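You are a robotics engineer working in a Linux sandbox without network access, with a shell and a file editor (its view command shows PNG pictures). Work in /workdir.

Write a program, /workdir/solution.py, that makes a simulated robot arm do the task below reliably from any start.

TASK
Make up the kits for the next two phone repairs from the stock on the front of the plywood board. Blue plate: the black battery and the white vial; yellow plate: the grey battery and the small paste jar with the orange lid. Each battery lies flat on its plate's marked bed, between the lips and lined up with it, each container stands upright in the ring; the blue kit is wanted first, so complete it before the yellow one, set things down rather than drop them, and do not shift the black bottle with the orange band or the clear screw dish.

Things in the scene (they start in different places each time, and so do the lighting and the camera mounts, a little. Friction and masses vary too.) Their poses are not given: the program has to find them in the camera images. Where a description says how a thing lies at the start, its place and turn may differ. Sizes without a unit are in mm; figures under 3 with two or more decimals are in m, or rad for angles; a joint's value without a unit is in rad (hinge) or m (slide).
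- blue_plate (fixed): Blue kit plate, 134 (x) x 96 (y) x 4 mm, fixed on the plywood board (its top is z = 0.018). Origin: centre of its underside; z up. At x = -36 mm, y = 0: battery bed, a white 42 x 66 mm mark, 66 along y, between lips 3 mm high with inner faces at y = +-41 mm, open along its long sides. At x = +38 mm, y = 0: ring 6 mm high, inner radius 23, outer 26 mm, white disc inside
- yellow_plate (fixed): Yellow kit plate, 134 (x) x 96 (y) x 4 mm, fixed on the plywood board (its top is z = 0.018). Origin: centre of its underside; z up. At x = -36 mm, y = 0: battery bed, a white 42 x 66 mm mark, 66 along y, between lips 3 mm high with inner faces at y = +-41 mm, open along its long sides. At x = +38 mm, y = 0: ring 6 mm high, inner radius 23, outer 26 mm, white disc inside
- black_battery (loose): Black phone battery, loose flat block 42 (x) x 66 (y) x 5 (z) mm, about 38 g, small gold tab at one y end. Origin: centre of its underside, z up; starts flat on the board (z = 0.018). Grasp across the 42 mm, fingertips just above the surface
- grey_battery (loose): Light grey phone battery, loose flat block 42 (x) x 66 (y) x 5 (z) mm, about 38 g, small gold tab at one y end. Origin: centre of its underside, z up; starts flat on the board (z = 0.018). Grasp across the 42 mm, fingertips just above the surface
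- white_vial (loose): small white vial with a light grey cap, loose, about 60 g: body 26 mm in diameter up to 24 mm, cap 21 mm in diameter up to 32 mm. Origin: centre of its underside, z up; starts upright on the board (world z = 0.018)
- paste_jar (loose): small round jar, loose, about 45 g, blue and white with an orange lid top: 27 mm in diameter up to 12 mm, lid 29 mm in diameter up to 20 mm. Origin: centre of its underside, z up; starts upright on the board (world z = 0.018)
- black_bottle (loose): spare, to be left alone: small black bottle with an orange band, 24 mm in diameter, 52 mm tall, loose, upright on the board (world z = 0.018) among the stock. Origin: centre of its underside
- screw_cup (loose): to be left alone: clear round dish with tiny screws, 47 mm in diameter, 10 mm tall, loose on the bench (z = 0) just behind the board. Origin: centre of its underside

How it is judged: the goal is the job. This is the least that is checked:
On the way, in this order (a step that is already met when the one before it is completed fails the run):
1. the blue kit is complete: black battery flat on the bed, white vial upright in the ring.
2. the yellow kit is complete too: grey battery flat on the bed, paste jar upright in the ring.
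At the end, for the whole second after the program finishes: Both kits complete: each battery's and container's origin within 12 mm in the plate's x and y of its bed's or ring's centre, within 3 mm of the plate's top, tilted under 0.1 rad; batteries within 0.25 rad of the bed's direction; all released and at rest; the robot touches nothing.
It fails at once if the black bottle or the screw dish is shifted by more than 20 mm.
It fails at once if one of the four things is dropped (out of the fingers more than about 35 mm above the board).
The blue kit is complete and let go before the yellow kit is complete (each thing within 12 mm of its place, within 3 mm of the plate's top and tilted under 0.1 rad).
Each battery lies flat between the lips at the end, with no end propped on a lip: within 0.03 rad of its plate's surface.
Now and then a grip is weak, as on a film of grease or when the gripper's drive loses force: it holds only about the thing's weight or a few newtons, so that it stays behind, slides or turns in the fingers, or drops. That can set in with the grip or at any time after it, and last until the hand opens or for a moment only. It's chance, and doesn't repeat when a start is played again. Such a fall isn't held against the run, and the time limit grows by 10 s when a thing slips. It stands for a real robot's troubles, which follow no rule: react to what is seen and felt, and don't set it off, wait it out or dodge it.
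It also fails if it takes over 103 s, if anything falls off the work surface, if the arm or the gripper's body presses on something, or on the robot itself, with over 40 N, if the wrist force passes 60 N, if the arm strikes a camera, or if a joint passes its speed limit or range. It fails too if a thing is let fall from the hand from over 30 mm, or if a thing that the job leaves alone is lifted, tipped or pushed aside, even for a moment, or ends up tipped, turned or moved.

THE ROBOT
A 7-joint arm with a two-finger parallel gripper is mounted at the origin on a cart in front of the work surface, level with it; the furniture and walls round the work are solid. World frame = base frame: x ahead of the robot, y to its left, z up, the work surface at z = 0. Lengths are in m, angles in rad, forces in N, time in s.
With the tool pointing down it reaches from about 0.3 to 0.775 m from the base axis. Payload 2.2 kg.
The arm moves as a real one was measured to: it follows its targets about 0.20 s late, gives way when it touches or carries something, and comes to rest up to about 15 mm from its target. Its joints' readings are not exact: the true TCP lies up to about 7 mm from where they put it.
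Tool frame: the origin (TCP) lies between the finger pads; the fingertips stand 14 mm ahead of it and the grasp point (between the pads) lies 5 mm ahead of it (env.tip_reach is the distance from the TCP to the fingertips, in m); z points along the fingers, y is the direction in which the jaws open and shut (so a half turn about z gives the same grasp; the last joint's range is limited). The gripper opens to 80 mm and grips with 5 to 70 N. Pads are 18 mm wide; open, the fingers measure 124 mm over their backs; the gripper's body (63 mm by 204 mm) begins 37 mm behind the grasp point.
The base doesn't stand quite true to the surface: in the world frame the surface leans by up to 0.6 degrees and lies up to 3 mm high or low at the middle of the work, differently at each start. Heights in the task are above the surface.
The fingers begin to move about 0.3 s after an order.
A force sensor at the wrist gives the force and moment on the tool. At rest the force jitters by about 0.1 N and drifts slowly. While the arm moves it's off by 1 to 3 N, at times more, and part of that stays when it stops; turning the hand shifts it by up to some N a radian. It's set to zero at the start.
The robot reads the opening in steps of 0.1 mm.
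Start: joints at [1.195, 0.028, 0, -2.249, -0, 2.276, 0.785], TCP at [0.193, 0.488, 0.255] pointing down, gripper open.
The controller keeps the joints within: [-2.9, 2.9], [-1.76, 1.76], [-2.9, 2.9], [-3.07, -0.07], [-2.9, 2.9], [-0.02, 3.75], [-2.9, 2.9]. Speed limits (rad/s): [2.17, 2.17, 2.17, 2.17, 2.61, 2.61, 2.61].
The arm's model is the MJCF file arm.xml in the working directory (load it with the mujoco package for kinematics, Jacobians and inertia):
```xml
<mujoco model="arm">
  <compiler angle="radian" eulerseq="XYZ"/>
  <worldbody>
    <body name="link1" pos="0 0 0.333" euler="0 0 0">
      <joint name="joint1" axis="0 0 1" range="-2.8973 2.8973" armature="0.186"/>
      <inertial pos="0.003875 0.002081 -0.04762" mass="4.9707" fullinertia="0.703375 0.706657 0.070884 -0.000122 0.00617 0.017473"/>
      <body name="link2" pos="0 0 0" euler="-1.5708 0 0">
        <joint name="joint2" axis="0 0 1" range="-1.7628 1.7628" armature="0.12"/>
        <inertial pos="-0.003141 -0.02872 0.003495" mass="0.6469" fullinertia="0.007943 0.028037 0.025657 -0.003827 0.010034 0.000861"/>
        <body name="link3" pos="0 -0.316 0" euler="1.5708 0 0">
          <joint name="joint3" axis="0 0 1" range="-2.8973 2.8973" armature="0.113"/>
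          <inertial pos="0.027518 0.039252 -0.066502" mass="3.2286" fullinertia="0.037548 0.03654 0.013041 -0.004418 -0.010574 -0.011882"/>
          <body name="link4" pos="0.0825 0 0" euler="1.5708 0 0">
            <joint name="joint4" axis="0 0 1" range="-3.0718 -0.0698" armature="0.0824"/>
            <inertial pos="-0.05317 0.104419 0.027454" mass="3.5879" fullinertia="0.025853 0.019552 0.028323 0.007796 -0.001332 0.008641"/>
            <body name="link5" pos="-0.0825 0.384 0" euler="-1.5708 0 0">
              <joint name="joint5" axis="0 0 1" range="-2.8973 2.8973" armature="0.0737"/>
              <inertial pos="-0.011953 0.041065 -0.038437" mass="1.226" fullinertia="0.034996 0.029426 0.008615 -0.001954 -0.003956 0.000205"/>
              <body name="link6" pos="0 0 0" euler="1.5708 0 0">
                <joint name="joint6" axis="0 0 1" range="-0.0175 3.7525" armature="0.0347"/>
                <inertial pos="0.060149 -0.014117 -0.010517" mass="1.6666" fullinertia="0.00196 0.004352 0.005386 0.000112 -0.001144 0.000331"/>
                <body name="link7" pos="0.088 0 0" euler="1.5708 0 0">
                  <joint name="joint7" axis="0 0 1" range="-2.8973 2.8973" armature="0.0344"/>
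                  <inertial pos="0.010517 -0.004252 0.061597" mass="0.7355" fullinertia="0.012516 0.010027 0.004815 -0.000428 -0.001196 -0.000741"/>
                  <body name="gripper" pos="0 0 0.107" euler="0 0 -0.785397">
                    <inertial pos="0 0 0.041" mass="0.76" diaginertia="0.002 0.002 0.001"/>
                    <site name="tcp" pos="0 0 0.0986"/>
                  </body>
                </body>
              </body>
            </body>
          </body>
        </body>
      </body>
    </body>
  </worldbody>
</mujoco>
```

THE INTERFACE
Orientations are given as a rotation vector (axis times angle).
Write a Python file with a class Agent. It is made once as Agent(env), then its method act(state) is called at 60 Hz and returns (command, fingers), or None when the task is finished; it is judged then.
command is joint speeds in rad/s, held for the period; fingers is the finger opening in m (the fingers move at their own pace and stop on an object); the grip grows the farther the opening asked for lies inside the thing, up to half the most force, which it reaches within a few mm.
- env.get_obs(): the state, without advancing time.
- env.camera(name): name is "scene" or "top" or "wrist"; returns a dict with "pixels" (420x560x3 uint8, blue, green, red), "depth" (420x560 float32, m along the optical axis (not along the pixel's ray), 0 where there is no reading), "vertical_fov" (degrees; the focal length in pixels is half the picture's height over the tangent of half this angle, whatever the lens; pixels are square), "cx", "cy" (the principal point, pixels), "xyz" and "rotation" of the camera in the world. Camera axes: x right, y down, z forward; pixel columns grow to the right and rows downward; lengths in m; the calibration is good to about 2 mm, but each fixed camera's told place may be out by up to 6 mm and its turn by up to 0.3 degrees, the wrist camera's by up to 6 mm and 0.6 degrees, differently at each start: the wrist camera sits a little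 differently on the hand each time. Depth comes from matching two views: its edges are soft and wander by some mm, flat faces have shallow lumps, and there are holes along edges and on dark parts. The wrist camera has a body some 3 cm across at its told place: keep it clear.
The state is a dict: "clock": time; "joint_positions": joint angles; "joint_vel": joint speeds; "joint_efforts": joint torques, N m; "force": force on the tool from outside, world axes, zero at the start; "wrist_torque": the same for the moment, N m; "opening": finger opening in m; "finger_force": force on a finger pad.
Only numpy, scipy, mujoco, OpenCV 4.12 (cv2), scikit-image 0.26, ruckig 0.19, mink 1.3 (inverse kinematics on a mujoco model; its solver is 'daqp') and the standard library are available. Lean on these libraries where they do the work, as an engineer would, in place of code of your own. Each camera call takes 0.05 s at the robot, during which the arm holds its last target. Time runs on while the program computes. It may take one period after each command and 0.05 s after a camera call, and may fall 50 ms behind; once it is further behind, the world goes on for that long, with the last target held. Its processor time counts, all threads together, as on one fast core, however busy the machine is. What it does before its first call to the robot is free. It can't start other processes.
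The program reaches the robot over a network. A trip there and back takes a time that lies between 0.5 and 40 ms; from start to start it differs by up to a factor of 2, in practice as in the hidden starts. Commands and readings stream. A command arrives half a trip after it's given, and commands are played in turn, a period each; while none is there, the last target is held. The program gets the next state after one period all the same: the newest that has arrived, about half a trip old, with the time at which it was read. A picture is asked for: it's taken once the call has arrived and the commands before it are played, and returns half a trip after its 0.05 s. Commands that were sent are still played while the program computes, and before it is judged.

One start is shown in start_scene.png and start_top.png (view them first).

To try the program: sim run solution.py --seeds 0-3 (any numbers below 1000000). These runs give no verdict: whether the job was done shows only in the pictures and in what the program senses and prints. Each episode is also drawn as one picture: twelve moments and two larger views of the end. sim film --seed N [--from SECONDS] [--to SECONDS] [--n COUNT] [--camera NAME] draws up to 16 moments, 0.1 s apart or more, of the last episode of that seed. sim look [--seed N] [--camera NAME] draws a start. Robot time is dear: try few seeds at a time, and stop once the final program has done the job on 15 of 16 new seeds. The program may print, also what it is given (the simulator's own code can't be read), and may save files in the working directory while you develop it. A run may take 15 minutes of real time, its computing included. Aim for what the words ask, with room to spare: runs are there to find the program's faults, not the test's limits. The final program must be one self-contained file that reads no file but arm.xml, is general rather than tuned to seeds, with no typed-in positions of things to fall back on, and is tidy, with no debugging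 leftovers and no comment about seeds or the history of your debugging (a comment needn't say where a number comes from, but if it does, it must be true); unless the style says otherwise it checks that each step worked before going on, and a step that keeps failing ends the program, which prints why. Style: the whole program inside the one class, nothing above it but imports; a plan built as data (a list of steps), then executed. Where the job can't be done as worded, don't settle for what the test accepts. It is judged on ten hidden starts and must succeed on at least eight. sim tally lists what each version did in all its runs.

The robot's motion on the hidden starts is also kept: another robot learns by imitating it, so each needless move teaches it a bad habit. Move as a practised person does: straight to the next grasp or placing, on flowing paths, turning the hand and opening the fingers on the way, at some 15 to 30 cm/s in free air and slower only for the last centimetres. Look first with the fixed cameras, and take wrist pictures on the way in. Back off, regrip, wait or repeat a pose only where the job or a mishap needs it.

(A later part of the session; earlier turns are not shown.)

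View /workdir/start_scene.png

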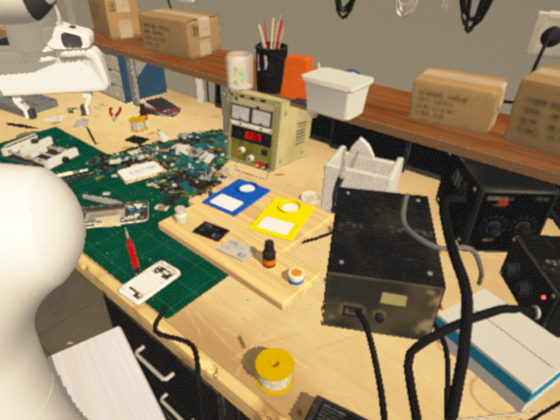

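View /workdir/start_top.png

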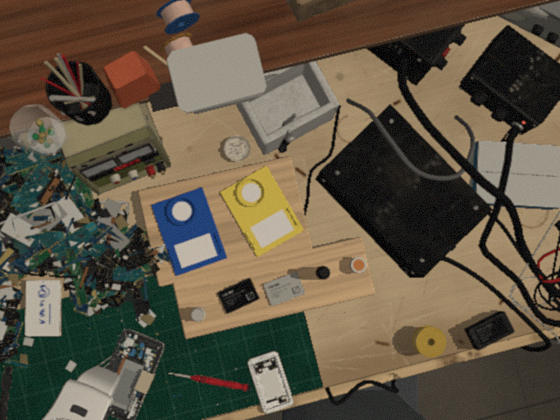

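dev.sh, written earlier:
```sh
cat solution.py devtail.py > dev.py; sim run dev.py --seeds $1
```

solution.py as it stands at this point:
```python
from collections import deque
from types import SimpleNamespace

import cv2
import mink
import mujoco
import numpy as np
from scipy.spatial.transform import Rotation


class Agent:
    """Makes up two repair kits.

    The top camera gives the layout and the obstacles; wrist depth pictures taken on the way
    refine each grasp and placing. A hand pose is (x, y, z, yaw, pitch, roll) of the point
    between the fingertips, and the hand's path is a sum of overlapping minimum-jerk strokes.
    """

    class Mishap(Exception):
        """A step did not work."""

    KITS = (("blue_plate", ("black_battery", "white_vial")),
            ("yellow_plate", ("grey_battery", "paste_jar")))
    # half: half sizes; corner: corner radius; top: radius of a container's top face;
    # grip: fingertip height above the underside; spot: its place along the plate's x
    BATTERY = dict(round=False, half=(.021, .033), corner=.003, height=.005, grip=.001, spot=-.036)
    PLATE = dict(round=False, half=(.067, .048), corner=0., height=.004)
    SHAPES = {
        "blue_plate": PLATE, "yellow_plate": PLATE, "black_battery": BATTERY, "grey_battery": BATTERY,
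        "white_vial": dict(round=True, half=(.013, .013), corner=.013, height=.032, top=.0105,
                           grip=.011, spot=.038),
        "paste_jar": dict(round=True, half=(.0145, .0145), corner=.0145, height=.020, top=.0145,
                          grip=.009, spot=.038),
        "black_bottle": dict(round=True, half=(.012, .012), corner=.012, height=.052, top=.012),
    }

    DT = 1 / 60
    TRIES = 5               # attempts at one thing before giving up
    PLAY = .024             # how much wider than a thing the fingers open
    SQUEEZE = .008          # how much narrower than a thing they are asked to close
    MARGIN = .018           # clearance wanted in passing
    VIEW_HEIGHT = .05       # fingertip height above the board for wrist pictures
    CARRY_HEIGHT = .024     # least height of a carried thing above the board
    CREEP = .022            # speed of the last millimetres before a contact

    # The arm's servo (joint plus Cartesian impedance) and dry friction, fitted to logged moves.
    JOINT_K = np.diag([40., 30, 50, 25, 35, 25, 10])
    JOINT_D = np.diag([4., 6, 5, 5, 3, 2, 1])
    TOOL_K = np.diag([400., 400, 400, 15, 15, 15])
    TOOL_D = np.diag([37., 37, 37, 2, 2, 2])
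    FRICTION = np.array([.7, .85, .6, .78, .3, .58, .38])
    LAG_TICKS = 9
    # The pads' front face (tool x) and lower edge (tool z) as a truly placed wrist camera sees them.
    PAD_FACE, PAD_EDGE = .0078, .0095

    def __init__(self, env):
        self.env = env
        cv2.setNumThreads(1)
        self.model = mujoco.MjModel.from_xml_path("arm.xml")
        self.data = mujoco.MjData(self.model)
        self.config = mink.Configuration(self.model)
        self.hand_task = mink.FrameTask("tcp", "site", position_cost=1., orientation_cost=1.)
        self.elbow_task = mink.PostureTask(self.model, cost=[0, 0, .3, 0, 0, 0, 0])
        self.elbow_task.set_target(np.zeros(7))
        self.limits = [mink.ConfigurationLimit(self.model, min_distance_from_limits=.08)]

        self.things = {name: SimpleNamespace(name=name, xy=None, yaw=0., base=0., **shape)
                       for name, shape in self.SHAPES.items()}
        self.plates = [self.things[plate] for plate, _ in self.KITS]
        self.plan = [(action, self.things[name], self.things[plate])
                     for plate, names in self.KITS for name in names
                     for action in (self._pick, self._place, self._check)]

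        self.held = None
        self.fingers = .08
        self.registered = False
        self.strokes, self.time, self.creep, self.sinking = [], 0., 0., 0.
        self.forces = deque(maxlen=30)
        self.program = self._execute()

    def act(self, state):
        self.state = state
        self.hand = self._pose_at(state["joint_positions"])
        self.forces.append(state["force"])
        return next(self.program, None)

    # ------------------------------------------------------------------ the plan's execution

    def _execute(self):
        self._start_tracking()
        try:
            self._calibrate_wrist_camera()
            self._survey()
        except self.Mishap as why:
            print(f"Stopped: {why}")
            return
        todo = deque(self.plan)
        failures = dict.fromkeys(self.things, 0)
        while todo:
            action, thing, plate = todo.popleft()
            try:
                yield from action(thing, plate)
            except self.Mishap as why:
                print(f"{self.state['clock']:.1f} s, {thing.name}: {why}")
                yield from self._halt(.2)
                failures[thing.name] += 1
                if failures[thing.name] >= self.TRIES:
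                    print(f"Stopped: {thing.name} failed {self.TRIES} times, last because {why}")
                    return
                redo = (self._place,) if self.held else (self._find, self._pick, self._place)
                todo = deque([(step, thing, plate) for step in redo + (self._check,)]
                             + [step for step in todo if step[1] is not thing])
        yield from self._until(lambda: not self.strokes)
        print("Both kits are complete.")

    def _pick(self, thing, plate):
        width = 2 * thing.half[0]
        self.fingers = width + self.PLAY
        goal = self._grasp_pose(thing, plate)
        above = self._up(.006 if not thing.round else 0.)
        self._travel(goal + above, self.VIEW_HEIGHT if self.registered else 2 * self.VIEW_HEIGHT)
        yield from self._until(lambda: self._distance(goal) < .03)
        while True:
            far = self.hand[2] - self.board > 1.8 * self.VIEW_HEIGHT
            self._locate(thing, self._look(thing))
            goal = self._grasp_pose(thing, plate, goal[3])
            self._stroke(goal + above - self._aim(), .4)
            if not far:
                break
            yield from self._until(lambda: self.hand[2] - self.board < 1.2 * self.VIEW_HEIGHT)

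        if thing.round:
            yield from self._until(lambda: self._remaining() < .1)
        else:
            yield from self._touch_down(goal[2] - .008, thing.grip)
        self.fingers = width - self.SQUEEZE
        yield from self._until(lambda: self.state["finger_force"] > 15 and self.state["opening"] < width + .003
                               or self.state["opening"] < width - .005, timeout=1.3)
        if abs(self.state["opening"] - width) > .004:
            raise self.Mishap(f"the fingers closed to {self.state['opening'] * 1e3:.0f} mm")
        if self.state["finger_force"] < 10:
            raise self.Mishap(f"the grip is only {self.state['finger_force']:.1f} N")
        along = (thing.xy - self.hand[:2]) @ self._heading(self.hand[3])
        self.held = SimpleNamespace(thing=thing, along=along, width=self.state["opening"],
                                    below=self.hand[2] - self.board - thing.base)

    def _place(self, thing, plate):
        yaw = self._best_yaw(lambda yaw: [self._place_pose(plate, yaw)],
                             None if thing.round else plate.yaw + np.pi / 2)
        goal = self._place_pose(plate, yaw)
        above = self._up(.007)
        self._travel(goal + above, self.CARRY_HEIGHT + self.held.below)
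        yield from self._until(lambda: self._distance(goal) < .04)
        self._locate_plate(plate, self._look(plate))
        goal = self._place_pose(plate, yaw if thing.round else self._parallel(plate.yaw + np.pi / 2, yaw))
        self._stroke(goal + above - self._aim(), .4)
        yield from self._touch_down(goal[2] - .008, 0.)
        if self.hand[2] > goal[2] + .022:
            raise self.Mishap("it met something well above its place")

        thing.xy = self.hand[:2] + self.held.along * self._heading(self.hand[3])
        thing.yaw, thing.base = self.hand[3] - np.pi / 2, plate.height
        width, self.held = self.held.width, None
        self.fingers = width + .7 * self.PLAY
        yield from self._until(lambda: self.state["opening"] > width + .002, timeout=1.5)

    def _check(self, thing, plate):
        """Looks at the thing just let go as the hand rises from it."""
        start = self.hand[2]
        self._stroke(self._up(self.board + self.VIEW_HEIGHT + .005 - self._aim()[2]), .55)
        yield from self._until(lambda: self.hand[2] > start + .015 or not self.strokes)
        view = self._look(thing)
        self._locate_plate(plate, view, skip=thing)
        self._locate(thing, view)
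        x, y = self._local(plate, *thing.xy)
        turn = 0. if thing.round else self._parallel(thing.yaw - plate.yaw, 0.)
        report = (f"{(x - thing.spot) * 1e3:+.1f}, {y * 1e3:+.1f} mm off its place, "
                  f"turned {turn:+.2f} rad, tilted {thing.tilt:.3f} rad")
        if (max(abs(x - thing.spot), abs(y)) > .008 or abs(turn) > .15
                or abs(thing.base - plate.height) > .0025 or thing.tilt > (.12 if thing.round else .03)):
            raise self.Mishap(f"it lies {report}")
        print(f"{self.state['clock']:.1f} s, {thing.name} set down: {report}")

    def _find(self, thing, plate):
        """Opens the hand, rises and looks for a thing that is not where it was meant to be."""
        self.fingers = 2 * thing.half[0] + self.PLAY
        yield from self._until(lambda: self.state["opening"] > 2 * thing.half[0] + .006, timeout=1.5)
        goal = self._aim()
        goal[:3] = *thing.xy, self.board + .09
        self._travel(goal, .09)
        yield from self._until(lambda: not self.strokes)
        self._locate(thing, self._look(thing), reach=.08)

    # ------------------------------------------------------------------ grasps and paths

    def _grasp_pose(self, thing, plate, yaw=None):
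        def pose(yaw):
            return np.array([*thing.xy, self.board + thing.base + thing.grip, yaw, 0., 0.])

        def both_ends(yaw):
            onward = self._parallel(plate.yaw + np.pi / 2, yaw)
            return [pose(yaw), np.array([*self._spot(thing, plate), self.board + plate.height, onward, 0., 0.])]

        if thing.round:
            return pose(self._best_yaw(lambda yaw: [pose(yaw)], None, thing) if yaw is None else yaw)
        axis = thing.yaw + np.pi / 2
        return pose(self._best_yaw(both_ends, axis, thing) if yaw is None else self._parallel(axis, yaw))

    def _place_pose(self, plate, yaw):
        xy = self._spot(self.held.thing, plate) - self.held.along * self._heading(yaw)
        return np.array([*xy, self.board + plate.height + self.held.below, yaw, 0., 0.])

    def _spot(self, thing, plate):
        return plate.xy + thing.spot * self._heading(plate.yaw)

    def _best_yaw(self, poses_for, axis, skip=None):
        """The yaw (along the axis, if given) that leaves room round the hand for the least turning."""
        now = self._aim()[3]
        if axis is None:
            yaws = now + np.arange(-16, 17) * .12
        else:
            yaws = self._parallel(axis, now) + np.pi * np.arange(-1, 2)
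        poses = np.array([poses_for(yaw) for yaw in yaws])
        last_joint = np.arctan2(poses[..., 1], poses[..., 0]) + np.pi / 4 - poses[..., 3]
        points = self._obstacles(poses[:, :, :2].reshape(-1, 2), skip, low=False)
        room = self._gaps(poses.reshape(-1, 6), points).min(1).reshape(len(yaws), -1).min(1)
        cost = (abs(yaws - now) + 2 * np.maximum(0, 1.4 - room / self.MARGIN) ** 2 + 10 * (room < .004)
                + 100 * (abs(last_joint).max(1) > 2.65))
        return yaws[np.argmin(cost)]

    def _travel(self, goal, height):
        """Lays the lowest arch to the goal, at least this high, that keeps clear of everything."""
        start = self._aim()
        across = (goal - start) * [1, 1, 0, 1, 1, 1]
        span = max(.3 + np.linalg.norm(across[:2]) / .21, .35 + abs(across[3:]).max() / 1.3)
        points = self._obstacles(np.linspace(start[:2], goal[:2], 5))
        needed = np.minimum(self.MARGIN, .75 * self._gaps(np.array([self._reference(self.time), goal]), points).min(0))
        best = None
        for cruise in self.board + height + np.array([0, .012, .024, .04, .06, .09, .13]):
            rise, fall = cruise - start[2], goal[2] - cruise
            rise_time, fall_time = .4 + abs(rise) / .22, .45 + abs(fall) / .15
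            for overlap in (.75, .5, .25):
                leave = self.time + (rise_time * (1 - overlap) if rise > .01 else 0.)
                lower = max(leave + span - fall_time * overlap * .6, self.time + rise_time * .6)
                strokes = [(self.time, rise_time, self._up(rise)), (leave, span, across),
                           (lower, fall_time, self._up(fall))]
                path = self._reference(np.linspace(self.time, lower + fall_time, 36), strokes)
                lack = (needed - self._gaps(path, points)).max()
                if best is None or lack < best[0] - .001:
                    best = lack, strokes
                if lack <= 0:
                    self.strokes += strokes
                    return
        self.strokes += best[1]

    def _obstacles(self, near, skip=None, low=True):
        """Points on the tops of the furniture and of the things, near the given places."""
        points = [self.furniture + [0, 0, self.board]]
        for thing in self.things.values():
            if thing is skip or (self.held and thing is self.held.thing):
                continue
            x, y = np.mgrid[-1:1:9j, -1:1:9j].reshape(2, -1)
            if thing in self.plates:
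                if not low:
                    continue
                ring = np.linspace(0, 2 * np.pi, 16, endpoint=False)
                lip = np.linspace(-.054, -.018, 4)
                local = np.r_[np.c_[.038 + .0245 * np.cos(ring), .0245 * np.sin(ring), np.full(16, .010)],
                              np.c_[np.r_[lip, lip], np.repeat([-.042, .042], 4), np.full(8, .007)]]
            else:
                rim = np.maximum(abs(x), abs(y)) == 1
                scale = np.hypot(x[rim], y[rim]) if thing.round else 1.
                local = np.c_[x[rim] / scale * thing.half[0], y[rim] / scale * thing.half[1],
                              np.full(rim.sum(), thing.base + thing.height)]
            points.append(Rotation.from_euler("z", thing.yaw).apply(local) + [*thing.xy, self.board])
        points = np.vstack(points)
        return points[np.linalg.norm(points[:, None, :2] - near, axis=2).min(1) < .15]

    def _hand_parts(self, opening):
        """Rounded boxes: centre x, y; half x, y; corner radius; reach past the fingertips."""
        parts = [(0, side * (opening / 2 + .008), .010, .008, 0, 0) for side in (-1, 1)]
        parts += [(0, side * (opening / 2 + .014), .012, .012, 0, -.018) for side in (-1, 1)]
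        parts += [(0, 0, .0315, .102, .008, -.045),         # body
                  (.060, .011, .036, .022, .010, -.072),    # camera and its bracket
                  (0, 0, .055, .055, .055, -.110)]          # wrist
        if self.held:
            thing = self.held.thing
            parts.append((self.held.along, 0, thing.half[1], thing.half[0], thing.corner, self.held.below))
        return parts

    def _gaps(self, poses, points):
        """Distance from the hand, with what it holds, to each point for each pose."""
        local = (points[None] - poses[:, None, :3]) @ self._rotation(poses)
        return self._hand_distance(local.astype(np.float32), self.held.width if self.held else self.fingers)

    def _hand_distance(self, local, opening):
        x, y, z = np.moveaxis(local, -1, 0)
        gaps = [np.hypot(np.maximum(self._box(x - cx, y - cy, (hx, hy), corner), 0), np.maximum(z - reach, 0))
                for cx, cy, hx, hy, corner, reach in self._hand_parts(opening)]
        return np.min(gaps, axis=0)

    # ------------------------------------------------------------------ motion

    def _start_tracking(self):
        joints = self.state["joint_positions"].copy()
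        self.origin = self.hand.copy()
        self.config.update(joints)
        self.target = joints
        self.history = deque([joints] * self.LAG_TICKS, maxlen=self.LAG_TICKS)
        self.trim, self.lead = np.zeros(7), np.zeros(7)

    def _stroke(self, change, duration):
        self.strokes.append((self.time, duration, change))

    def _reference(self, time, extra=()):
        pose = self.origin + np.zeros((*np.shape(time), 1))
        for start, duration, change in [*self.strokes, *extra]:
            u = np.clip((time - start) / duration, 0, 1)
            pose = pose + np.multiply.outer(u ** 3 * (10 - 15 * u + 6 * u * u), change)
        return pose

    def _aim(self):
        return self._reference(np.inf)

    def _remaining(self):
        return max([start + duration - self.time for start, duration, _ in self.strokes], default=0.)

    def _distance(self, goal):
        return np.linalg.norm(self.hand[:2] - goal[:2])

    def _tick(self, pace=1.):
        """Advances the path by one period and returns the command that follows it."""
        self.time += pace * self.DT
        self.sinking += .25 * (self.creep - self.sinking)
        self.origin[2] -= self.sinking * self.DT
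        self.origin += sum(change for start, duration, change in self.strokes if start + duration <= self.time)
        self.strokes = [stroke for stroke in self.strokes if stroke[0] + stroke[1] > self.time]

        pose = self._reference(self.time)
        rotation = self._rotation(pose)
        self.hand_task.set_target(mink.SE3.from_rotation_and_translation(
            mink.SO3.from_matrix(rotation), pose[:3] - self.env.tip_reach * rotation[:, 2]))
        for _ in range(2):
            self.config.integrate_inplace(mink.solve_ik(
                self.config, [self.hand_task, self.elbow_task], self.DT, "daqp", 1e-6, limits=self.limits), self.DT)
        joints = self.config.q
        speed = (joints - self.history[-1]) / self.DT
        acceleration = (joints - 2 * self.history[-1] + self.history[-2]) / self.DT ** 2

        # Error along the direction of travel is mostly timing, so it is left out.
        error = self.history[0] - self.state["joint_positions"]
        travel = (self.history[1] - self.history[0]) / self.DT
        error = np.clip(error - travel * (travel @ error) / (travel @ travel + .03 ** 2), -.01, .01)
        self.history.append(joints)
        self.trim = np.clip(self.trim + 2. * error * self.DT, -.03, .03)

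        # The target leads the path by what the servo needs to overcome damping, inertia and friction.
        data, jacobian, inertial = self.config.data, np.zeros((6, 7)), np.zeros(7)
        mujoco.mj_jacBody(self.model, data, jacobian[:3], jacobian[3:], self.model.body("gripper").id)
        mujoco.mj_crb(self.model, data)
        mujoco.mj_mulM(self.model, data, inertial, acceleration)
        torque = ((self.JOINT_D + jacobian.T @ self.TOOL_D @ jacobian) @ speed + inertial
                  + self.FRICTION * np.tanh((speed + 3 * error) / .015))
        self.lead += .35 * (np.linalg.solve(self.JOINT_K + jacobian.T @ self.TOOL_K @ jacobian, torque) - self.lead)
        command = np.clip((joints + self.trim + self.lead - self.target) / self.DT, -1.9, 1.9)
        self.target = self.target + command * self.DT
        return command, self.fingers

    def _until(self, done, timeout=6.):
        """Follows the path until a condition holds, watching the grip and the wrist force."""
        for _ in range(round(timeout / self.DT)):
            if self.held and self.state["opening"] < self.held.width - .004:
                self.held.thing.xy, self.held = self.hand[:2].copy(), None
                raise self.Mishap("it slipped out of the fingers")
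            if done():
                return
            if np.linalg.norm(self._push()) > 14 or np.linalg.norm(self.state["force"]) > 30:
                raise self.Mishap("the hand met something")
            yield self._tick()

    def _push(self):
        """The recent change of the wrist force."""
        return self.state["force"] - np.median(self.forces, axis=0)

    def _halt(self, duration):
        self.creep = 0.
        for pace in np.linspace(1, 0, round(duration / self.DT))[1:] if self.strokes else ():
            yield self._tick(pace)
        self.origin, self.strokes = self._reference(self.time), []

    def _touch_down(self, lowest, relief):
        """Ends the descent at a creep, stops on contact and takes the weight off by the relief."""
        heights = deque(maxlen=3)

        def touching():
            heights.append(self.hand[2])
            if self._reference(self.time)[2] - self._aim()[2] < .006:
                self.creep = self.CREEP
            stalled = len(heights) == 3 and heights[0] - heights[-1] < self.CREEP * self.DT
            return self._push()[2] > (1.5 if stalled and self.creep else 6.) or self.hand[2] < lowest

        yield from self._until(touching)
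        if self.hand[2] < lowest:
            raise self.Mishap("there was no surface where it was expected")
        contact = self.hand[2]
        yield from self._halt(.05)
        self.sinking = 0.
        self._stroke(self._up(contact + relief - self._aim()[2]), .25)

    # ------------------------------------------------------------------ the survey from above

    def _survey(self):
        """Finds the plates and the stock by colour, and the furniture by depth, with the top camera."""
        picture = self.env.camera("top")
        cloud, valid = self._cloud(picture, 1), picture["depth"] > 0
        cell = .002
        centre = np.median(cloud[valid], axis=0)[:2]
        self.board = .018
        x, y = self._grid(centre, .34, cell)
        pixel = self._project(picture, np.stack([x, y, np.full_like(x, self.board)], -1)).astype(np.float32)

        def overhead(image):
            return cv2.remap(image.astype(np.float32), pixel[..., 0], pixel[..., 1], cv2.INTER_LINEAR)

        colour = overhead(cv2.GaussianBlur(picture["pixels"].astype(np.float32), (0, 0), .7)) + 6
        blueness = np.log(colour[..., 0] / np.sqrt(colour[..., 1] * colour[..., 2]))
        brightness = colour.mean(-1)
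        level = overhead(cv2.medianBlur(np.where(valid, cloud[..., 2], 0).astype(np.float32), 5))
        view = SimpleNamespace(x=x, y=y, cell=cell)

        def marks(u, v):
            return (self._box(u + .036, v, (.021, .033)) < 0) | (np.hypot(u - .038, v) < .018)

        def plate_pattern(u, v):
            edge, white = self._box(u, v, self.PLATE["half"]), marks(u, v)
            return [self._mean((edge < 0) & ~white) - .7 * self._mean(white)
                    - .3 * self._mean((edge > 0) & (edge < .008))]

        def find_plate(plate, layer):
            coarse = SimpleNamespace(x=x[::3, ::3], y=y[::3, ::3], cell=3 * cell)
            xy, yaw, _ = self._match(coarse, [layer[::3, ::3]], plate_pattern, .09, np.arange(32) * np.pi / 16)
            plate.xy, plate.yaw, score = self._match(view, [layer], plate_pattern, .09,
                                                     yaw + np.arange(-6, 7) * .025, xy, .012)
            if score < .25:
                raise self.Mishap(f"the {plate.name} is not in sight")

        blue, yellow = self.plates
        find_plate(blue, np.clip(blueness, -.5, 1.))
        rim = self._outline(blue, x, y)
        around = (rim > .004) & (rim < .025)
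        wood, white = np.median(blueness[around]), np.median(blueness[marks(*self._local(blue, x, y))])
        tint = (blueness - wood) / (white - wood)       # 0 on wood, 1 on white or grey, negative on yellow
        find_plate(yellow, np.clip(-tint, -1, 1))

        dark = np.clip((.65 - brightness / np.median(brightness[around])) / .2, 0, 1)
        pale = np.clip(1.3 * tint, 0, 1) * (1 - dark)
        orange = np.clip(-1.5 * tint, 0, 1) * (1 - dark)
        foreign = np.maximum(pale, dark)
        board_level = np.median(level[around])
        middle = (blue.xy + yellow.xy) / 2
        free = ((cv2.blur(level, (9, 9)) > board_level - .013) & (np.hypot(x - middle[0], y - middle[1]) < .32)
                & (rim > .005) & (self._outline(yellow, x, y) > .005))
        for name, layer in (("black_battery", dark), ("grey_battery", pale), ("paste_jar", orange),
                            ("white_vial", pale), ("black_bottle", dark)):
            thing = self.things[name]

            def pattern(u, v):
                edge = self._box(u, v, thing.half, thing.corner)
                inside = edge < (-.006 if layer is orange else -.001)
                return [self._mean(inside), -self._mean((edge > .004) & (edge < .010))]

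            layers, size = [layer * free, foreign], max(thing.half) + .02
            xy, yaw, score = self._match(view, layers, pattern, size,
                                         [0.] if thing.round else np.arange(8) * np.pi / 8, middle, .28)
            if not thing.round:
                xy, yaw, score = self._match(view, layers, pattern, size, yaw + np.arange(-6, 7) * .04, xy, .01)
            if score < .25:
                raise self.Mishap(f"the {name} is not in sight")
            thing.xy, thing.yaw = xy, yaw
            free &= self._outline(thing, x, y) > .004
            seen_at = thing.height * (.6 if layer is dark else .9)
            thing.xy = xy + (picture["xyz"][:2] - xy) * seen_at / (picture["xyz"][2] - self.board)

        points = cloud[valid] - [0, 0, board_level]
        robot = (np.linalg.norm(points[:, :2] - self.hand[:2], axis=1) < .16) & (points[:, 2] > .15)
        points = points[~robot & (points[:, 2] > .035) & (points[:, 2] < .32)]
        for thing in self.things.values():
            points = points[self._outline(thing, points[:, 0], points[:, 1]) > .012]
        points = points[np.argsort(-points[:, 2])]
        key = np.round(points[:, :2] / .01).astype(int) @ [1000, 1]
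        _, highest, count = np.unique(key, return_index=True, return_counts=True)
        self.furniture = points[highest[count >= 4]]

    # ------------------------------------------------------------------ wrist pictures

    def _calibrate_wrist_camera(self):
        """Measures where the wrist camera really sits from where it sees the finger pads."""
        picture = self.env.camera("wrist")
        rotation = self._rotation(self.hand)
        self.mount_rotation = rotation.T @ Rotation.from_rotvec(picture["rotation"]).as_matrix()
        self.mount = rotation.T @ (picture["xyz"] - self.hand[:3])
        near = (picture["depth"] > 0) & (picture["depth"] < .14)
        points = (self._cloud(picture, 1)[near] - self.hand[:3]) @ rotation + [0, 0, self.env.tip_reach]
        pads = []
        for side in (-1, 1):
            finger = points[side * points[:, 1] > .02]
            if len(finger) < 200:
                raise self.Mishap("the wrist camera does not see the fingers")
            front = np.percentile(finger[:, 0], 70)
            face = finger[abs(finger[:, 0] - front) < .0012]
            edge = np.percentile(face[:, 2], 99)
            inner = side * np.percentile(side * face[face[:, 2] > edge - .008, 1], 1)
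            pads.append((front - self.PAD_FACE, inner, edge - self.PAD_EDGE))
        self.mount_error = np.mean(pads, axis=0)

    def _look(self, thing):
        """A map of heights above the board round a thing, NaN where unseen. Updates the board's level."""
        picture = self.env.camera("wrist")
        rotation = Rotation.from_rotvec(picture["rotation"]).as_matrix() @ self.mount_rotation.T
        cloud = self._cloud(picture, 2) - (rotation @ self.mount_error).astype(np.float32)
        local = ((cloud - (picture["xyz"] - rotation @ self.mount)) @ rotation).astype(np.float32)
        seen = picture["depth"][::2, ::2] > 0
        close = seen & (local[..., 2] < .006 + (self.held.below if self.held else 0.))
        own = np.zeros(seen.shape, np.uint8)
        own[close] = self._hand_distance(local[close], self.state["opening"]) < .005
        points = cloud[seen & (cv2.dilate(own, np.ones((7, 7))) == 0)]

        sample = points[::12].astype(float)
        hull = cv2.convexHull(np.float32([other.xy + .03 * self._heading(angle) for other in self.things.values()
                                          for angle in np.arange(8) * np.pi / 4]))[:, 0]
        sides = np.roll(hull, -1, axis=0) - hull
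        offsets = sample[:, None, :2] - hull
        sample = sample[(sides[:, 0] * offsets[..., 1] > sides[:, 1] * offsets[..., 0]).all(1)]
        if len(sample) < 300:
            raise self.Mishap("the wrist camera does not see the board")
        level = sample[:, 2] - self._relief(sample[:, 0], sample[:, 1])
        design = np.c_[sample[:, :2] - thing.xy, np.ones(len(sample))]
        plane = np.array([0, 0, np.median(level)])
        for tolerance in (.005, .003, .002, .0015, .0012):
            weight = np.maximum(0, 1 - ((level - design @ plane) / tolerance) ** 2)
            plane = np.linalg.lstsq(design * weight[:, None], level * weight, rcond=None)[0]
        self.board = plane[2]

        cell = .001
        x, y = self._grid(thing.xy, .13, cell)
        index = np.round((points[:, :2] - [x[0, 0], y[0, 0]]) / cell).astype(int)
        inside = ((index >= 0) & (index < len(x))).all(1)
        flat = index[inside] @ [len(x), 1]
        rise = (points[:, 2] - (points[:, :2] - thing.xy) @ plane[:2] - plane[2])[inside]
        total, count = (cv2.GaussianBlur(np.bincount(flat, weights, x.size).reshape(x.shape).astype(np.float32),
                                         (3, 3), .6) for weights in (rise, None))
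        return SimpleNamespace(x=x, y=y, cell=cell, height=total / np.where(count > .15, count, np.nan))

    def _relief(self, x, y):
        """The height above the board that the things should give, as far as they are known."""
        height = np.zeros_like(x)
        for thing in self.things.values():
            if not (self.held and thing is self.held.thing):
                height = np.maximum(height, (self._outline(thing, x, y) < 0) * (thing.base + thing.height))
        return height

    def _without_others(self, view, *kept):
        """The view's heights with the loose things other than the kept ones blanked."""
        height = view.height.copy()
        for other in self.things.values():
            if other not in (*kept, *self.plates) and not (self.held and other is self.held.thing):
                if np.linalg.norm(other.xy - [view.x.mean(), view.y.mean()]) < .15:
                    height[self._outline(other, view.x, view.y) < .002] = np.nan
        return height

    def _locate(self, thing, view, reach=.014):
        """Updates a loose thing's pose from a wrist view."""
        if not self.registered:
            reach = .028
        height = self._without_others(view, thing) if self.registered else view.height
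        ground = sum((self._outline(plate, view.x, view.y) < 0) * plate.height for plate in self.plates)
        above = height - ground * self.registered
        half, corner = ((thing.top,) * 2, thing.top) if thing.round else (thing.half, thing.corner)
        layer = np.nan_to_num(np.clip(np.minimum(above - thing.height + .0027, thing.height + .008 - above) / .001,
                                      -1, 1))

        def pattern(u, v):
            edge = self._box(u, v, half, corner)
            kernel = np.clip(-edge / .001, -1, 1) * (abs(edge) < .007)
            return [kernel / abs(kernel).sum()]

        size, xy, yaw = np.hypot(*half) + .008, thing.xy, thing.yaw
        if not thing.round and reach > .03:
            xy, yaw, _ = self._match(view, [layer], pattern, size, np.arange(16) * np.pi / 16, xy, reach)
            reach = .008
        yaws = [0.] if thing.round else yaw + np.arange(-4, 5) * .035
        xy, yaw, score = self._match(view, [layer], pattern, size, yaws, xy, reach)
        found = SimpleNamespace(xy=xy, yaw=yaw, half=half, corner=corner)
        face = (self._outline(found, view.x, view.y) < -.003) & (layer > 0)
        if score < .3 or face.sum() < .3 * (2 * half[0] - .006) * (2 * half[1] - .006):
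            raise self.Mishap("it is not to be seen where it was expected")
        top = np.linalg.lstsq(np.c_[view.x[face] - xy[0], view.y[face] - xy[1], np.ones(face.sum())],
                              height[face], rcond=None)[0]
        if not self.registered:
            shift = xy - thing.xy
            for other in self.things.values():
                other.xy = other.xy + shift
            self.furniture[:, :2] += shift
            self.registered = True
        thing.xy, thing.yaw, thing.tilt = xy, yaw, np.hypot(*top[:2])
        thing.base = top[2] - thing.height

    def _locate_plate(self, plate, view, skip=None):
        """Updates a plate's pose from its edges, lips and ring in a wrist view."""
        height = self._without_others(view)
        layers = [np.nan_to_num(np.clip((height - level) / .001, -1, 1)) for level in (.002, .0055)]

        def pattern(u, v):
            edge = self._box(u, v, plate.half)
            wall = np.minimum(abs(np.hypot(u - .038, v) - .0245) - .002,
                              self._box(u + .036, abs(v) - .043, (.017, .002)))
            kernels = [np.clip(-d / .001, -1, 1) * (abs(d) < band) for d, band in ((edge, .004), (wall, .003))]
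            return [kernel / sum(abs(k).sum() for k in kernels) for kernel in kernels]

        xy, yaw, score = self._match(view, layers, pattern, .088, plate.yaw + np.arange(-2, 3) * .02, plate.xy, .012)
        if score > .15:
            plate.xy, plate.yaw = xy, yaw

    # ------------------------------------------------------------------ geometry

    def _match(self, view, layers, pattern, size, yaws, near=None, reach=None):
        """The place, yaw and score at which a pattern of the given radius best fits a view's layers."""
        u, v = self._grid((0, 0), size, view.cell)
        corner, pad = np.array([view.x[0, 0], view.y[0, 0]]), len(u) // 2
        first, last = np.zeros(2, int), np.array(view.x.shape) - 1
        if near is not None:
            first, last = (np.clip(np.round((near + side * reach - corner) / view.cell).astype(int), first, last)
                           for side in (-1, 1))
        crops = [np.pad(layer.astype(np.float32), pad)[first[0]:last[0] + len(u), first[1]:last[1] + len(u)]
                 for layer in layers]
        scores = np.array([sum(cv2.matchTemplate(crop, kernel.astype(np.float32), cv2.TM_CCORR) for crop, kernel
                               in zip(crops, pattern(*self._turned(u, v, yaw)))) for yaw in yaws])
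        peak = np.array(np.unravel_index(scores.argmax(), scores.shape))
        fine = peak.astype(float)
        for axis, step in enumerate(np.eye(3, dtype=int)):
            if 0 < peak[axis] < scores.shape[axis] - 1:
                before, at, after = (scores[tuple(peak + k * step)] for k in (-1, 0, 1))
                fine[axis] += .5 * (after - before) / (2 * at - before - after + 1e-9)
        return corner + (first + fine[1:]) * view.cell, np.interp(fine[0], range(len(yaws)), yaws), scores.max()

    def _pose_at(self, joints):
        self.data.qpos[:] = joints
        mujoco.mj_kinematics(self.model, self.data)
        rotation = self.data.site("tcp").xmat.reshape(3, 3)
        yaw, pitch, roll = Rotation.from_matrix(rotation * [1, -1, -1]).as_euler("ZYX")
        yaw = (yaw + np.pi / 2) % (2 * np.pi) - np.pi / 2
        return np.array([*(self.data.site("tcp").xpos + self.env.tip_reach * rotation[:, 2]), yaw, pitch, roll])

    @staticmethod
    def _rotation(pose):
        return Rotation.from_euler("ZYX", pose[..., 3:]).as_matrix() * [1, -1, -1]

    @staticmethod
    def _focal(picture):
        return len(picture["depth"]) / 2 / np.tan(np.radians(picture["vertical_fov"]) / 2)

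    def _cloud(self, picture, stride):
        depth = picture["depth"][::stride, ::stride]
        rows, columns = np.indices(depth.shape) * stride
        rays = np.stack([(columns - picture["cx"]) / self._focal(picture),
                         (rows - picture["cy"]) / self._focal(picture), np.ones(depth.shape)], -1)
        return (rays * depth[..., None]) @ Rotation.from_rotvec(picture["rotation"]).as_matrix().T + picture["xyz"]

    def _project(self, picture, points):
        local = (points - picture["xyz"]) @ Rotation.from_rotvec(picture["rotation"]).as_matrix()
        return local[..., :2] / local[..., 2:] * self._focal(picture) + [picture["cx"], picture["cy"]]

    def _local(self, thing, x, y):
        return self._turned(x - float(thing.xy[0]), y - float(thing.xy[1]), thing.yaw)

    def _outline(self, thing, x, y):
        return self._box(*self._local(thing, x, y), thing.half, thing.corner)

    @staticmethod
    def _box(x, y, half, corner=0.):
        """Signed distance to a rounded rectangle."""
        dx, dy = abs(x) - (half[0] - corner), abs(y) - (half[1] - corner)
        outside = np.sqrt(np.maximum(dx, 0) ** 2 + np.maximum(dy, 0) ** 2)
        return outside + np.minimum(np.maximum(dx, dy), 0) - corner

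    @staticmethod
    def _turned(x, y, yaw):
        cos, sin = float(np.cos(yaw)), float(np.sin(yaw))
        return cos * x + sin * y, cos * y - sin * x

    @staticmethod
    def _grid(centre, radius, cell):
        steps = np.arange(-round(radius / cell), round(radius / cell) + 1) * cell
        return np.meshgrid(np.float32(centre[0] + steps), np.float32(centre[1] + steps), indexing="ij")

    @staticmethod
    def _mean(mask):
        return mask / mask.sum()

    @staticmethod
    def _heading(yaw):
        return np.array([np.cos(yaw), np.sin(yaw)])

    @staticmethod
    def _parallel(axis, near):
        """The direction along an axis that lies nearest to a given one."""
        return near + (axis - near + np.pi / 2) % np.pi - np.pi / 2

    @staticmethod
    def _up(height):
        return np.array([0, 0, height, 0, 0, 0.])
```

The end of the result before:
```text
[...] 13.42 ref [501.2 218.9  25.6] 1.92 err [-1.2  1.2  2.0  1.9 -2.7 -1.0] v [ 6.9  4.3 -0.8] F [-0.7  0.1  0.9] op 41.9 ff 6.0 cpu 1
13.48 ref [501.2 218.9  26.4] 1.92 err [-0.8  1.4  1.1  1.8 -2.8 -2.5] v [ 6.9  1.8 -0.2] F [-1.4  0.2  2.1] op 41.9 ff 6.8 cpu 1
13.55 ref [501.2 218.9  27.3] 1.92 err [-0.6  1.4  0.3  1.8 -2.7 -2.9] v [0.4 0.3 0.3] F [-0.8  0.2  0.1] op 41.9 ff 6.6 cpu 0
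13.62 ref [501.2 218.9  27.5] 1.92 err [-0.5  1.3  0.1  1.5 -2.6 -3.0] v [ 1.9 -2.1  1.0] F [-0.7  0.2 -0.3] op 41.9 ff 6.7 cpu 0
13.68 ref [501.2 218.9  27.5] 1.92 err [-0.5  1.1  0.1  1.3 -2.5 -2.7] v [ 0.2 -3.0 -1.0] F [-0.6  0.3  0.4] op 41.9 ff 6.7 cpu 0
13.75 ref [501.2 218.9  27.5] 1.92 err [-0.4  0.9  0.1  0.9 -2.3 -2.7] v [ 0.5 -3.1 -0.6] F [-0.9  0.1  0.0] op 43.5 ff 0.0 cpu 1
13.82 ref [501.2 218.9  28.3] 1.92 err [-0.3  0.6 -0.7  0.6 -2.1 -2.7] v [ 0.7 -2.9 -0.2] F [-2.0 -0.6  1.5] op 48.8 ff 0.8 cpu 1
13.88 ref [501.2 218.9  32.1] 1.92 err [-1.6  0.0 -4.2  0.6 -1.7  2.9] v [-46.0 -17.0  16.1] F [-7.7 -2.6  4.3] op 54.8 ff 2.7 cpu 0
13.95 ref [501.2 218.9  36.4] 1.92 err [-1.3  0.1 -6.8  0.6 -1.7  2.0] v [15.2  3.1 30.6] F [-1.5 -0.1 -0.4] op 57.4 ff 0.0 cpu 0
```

```bash
cd /workdir; python - <<'E'
s=open('solution.py').read()
def rep(a,b):
    global s
    assert s.count(a)==1,(a,s.count(a))
    s=s.replace(a,b)
rep("    PLAY = .024             # how much wider than a thing the fingers open\n",
    "    PLAYS = (.018, .012, .008)  # how much wider than a thing the fingers open, as room allows\n")
rep("""        self.fingers = width + self.PLAY
        goal = self._grasp_pose(thing, plate)
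""","""        self.fingers = width + self.PLAYS[0]
        goal = self._grasp_pose(thing, plate)
        neighbours = self._obstacles(goal[:2], thing)
        for play in self.PLAYS:
            self.fingers = width + play
            if self._gaps(goal[None], neighbours).min() > .005:
                break
""")
rep("width + .7 * self.PLAY","width + self.PLAYS[-1]")
rep("2 * thing.half[0] + self.PLAY\n","2 * thing.half[0] + self.PLAYS[-1]\n")
rep("2 * thing.half[0] + .006, timeout","2 * thing.half[0] + .004, timeout")
rep("""            x, y = np.mgrid[-1:1:9j, -1:1:9j].reshape(2, -1)
            if thing in self.plates:
                if not low:
                    continue
""","""            if not low and thing.height < .01:
                continue
            count = 13 if thing in self.plates else 7
            x, y = np.reshape(np.meshgrid(*[np.linspace(-1, 1, count)] * 2), (2, -1))
            rim = np.maximum(abs(x), abs(y)) == 1
            scale = np.hypot(x[rim], y[rim]) if thing.round else 1.
            local = np.c_[x[rim] / scale * thing.half[0], y[rim] / scale * thing.half[1],
                          np.full(rim.sum(), thing.base + thing.height)]
            if thing in self.plates:
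""")
rep("""                local = np.r_[np.c_[.038 + .0245 * np.cos(ring), .0245 * np.sin(ring), np.full(16, .010)],""",
"""                local = np.r_[local, np.c_[.038 + .025 * np.cos(ring), .025 * np.sin(ring), np.full(16, .010)],""")
rep("""            else:
                rim = np.maximum(abs(x), abs(y)) == 1
                scale = np.hypot(x[rim], y[rim]) if thing.round else 1.
                local = np.c_[x[rim] / scale * thing.half[0], y[rim] / scale * thing.half[1],
                              np.full(rim.sum(), thing.base + thing.height)]
""","")
rep("opening / 2 + .008), .010, .008, 0, 0)","opening / 2 + .0095), .010, .0095, 0, 0)")
rep("""            if np.linalg.norm(self._push()) > 14 or np.linalg.norm(self.state["force"]) > 30:
""","""            steady = np.median(list(self.forces)[-3:], axis=0)
            if np.linalg.norm(steady - np.median(self.forces, axis=0)) > 16 or np.linalg.norm(steady) > 30:
""")
rep("yaws, near=None, reach=None):","yaws, near=None, reach=None, pull=0.):")
rep("""        peak = np.array(np.unravel""","""        if pull:
            cells = np.moveaxis(np.indices(scores.shape[1:]), 0, -1)
            scores -= pull * ((corner + (first + cells) * view.cell - near) ** 2).sum(-1)
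        peak = np.array(np.unravel""")
rep("plate.yaw + np.arange(-2, 3) * .02, plate.xy, .012)","plate.yaw + np.arange(-1, 2) * .025,\n                                     plate.xy, .009, pull=500.)")
open('solution.py','w').write(s)
E
sh dev.sh 0-3
```

```text
seed 0: ran (17.58 s, 0.34 s of it while the program computed)
  peaks (forces smoothed over 0.04 s; joint_speed as a share of its limit): {'wrist_N': 9.99, 'joint_speed': 0.63}
  printed:
       1.72 locate black_battery [ 2.8 -0.9] -0.012 base -0.0 tilt 0.002 score 0.92 h 96 board 23.8
       2.25 locate black_battery [-0.  -0.7] 0.009 base -0.1 tilt 0.002 score 0.95 h 58 board 23.7
       touch 0.0 mm above expected, push [-8.7 -6.3 20.2]
       held along -0.3 below 2.4 width 41.1 yaw 2.02
       4.51 plate blue_plate [-0.7 -0.1] 0.025 score 0.16 h 27 board 24.2
       touch -0.7 mm above expected, push [-3.7 -1.  10.7]
       6.11 plate blue_plate [-0.3 -0.9] -0.009 score 0.38 h 22 board 23.5
       6.11 locate black_battery [0.3 0.3] 0.005 base 3.9 tilt 0.001 score 0.82 h 22 board 23.5
    6.1 s, black_battery set down: +0.4, +1.8 mm off its place, turned +0.02 rad, tilted 0.001 rad
       6.84 locate white_vial [ 0.1 -3.5] 0.000 base 0.4 tilt 0.024 score 0.73 h 45 board 22.7
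       held along -1.3 below 11.9 width 25.1 yaw 1.93
       9.02 plate blue_plate [ 1.3 -0.7] -0.003 score 0.68 h 48 board 23.6
       touch 0.8 mm above expected, push [-0.7  0.2  2. ]
       10.71 plate blue_plate [ 0.6 -0.1] -0.005 score 0.50 h 33 board 24.0
       10.71 locate white_vial [0.8 0. ] -1.075 base 4.4 tilt 0.013 score 0.84 h 33 board 24.0
    10.7 s, white_vial set down: -0.8, -0.1 mm off its place, turned +0.00 rad, tilted 0.013 rad
       11.69 locate grey_battery [ 1.  -1.9] 0.010 base -0.1 tilt 0.003 score 0.96 h 61 board 23.0
       touch 0.2 mm above expected, push [-4.  -2.1 11.9]
       held along 0.2 below 2.6 width 41.0 yaw 2.28
       14.36 plate yellow_plate [-1. -1.] 0.007 score 0.36 h 37 board 25.1
       touch -0.9 mm above expected, push [-0.  -0.3  1.9]
       16.10 plate yellow_plate [-0.2 -0.1] 0.004 score 0.39 h 22 board 24.4
       16.10 locate grey_battery [0.  1.8] 0.006 base 3.9 tilt 0.002 score 0.84 h 22 board 24.4
    16.1 s, grey_battery set down: -0.1, +0.9 mm off its place, turned -0.00 rad, tilted 0.002 rad
    Traceback (most recent call last):
      File "/workdir/dev.py", line 754, in act
        try: r=super().act(st)
               ~~~~~~~~~~~^^^^
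      File "/workdir/dev.py", line 85, in act
        return next(self.program, None)
      File "/workdir/dev.py", line 102, in _execute
        yield from action(thing, plate)
      File "/workdir/dev.py", line 119, in _pick
        goal = self._grasp_pose(thing, plate)
      File "/workdir/dev.py", line 210, in _grasp_pose
        return pose(self._best_yaw(lambda yaw: [pose(yaw)], None, thing) if yaw is None else yaw)
                    ~~~~~~~~~~~~~~^^^^^^^^^^^^^^^^^^^^^^^^^^^^^^^^^^^^^^
      File "/workdir/dev.py", line 231, in _best_yaw
        room = self._gaps(poses.reshape(-1, 6), points).min(1).reshape(len(yaws), -1).min(1)
               ~~~~~~~~~~~~~~~~~~~~~~~~~~~~~~~~~~~~~~~~~~~~^^^
    ValueError: zero-size array to reduction operation minimum which has no identity
    
    log 423847 [-2.9  3.  -2.5]
seed 1: ran (24.49 s, 0.54 s of it while the program computed)
  peaks (forces smoothed over 0.04 s; joint_speed as a share of its limit): {'wrist_N': 10.19, 'joint_speed': 0.6}
  printed:
       2.11 locate black_battery [11.2 -5.3] 0.023 base -0.1 tilt 0.008 score 0.90 h 155 board 21.4
       2.83 locate black_battery [-1.7 -0.8] -0.000 base -0.1 tilt 0.003 score 0.94 h 60 board 21.2
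       touch -0.3 mm above expected, push [-3.5 -1.9 10.4]
       held along 0.0 below 1.3 width 41.3 yaw 2.09
       5.20 plate blue_plate [-1.  -2.1] 0.007 score 0.40 h 38 board 21.7
       touch -0.6 mm above expected, push [-2.3 -1.7  9. ]
       6.87 plate blue_plate [-0.2 -0. ] 0.005 score 0.45 h 21 board 21.1
       6.87 locate black_battery [-0.4  0.7] -0.003 base 4.0 tilt 0.003 score 0.85 h 21 board 21.1
    6.9 s, black_battery set down: -0.6, +1.3 mm off its place, turned -0.01 rad, tilted 0.003 rad
       8.36 locate white_vial [-0.7 -7. ] 0.000 base 0.5 tilt 0.010 score 0.71 h 50 board 21.1
       held along -0.1 below 11.5 width 25.1 yaw 2.19
       11.29 plate blue_plate [ 2.1 -0.3] 0.000 score 0.70 h 60 board 20.6
       touch 0.8 mm above expected, push [-1.  -0.7  3.2]
       13.26 plate blue_plate [ 0.1 -0.1] -0.007 score 0.45 h 33 board 20.9
       13.26 locate white_vial [ 0.9 -0. ] -1.456 base 4.4 tilt 0.013 score 0.89 h 33 board 20.9
    13.3 s, white_vial set down: +0.5, -0.1 mm off its place, turned +0.00 rad, tilted 0.013 rad
       14.24 locate grey_battery [ 0.8 -4.9] 0.017 base -0.1 tilt 0.003 score 0.95 h 60 board 21.0
       touch 0.1 mm above expected, push [-3.2 -1.3 10.2]
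       held along -0.0 below 2.3 width 41.1 yaw 2.16
       16.70 plate yellow_plate [-0.5 -2.3] 0.025 score 0.17 h 27 board 21.5
       touch -1.2 mm above expected, push [-3.9 -1.2 11.3]
       18.33 plate yellow_plate [-0.8 -1. ] -0.011 score 0.44 h 22 board 20.7
       18.33 locate grey_battery [0.1 0.2] -0.006 base 4.0 tilt 0.002 score 0.89 h 22 board 20.7
    18.3 s, grey_battery set down: +0.7, +1.4 mm off its place, turned +0.01 rad, tilted 0.002 rad
       18.98 locate paste_jar [-1.1 -5.7] 0.000 base -0.3 tilt 0.024 score 0.77 h 44 board 20.7
       held along -0.6 below 9.9 width 27.7 yaw 2.05
       21.11 plate yellow_plate [ 1.  -0.7] -0.001 score 0.69 h 48 board 20.4
       touch -0.6 mm above expected, push [-1.1 -0.5  5.2]
       22.84 plate yellow_plate [ 0.  -0.5] -0.007 score 0.39 h 29 board 20.3
       22.84 locate paste_jar [ 0.8 -0.1] -0.717 base 3.7 tilt 0.011 score 0.85 h 29 board 20.3
    22.8 s, paste_jar set down: -0.4, +0.5 mm off its place, turned +0.00 rad, tilted 0.011 rad
    Both kits are complete.
    log 434597 [-2.5 -3.1 -1.1]
seed 2: ran (24.14 s, 0.58 s of it while the program computed)
  peaks (forces smoothed over 0.04 s; joint_speed as a share of its limit): {'wrist_N': 9.98, 'joint_speed': 0.69}
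  printed:
       2.02 locate black_battery [ 3.2 -0.8] 0.022 base -0.1 tilt 0.003 score 0.88 h 100 board 20.0
       2.55 locate black_battery [-0.4 -0.9] 0.005 base -0.1 tilt 0.001 score 0.93 h 60 board 19.8
       touch 0.5 mm above expected, push [-8.5 -5.7 18.9]
       held along -0.3 below 2.5 width 41.1 yaw 2.18
       4.78 plate blue_plate [-1.4 -1. ] 0.005 score 0.19 h 26 board 21.3
       touch -1.5 mm above expected, push [-5.  -2.1 14.3]
       6.37 plate blue_plate [-0.7 -1. ] -0.005 score 0.41 h 22 board 19.9
       6.37 locate black_battery [ 0.5 -0.1] -0.008 base 3.9 tilt 0.001 score 0.85 h 22 board 19.9
    6.4 s, black_battery set down: +1.2, +1.8 mm off its place, turned -0.00 rad, tilted 0.001 rad
       7.07 locate white_vial [-1.1 -3.8] 0.000 base 0.4 tilt 0.035 score 0.67 h 45 board 18.5
       held along -0.7 below 11.6 width 25.2 yaw 1.94
       9.25 plate blue_plate [ 1.3 -0.2] 0.004 score 0.72 h 47 board 20.0
       touch 0.6 mm above expected, push [-1.6 -0.2  4.3]
       10.89 plate blue_plate [-0.1 -0.2] -0.004 score 0.52 h 33 board 20.4
       10.89 locate white_vial [0.9 0.8] -0.844 base 4.4 tilt 0.016 score 0.82 h 33 board 20.4
    10.9 s, white_vial set down: -0.5, +0.2 mm off its place, turned +0.00 rad, tilted 0.016 rad
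       11.83 locate grey_battery [-0.6 -2.1] 0.010 base -0.1 tilt 0.001 score 0.95 h 61 board 18.8
       touch 1.0 mm above expected, push [-5.3 -1.5 13.2]
       held along -0.2 below 3.4 width 41.0 yaw 1.93
       14.47 plate yellow_plate [-1.8 -1.7] 0.001 score 0.40 h 36 board 22.6
       touch -2.2 mm above expected, push [-0.5 -0.5  2.4]
       16.34 plate yellow_plate [-0.4 -0.1] 0.002 score 0.42 h 23 board 20.9
       16.34 locate grey_battery [0.7 1.2] -0.012 base 3.9 tilt 0.001 score 0.84 h 23 board 20.9
    16.3 s, grey_battery set down: +0.1, +0.1 mm off its place, turned -0.01 rad, tilted 0.001 rad
       17.81 locate paste_jar [-0.7 -3.2] 0.000 base -0.4 tilt 0.008 score 0.74 h 53 board 18.2
       held along 0.2 below 9.6 width 27.7 yaw 2.27
       20.70 plate yellow_plate [1.6 1. ] 0.004 score 0.62 h 43 board 21.0
       touch 0.2 mm above expected, push [-1.2 -0.7  4.5]
       22.54 plate yellow_plate [1.2 0.3] -0.002 score 0.55 h 29 board 21.4
       22.54 locate paste_jar [1.8 0.9] -1.781 base 3.7 tilt 0.022 score 0.83 h 29 board 21.4
    22.5 s, paste_jar set down: +0.1, +0.3 mm off its place, turned +0.00 rad, tilted 0.022 rad
    Both kits are complete.
    log 407228 [-4.5  1.3 -0. ]
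seed 3: ran (28.49 s, 0.41 s of it while the program computed)
  peaks (forces smoothed over 0.04 s; joint_speed as a share of its limit): {'wrist_N': 10.58, 'joint_speed': 0.63}
  printed:
       1.76 locate black_battery [6.4 6. ] -0.015 base -0.1 tilt 0.002 score 0.93 h 103 board 17.5
       2.44 locate black_battery [-0.3 -1.1] 0.002 base -0.0 tilt 0.001 score 0.96 h 58 board 17.4
       touch 0.3 mm above expected, push [-8.8 -6.4 20.4]
    4.0 s, black_battery: the fingers closed to 37 mm
       5.41 locate black_battery [-10.   -4.4] -0.003 base 0.0 tilt 0.002 score 0.95 h 88 board 17.5
       5.41 locate black_battery [0.1 0. ] -0.007 base -0.0 tilt 0.005 score 0.95 h 88 board 17.2
       touch 0.4 mm above expected, push [-3.  -2.5  9.1]
       held along 0.2 below 0.9 width 41.4 yaw 2.01
       8.21 plate blue_plate [-0.1 -1.2] 0.001 score 0.33 h 36 board 19.9
       touch -1.3 mm above expected, push [-2.  -1.7  5.5]
       9.91 plate blue_plate [-0.3 -0.2] 0.003 score 0.42 h 22 board 18.6
       9.91 locate black_battery [0.2 0. ] 0.002 base 3.9 tilt 0.004 score 0.96 h 22 board 18.6
    9.9 s, black_battery set down: -0.4, +0.9 mm off its place, turned -0.00 rad, tilted 0.004 rad
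       11.43 locate white_vial [-0.6 -5.4] 0.000 base 0.4 tilt 0.009 score 0.77 h 76 board 17.2
       held along -0.1 below 11.7 width 25.3 yaw 1.96
       14.43 plate blue_plate [ 2.9 -0.3] 0.001 score 0.76 h 94 board 18.9
       touch 1.6 mm above expected, push [-2.8 -1.   8. ]
       16.51 plate blue_plate [-0.5 -0.1] 0.000 score 0.48 h 34 board 19.9
       16.51 locate white_vial [0.1 0.2] -1.463 base 4.3 tilt 0.022 score 0.86 h 34 board 19.9
    16.5 s, white_vial set down: +1.0, +0.1 mm off its place, turned +0.00 rad, tilted 0.022 rad
       17.73 locate grey_battery [ 0.2 -2.4] -0.011 base -0.1 tilt 0.002 score 0.96 h 65 board 17.0
       touch 0.5 mm above expected, push [-7.3 -3.6 15.2]
       held along 0.2 below 2.7 width 41.2 yaw 2.12
       20.11 plate yellow_plate [-0.8 -2. ] 0.004 score 0.24 h 25 board 19.7
       touch -1.5 mm above expected, push [-2.3 -1.1  7.9]
       21.69 plate yellow_plate [ 0.  -0.3] -0.002 score 0.43 h 23 board 18.4
       21.69 locate grey_battery [0.1 0.1] -0.003 base 3.9 tilt 0.002 score 0.96 h 23 board 18.4
    21.7 s, grey_battery set down: -0.1, +1.0 mm off its place, turned -0.00 rad, tilted 0.002 rad
       22.73 locate paste_jar [-0.3 -1.8] 0.000 base -0.3 tilt 0.014 score 0.86 h 49 board 17.4
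       held along 0.9 below 9.8 width 28.0 yaw 1.95
       25.12 plate yellow_plate [ 1.9 -0.2] -0.000 score 0.38 h 45 board 18.9
       touch 0.0 mm above expected, push [-0.5  0.2  1.6]
       26.89 plate yellow_plate [-0.9 -1.2] -0.006 score 0.48 h 30 board 19.4
       26.89 locate paste_jar [0.4 0.2] -0.625 base 3.6 tilt 0.013 score 0.85 h 30 board 19.4
    26.9 s, paste_jar set down: +1.2, +0.7 mm off its place, turned +0.00 rad, tilted 0.013 rad
    Both kits are complete.
    log 411253 [ 0.5  1.3 -2.8]
seed 0 drawn, picture: /workdir/pics/film_17_0.png
seed 1 drawn, picture: /workdir/pics/film_17_1.png
seed 2 drawn, picture: /workdir/pics/film_17_2.png
seed 3 drawn, picture: /workdir/pics/film_17_3.png
4 run
```

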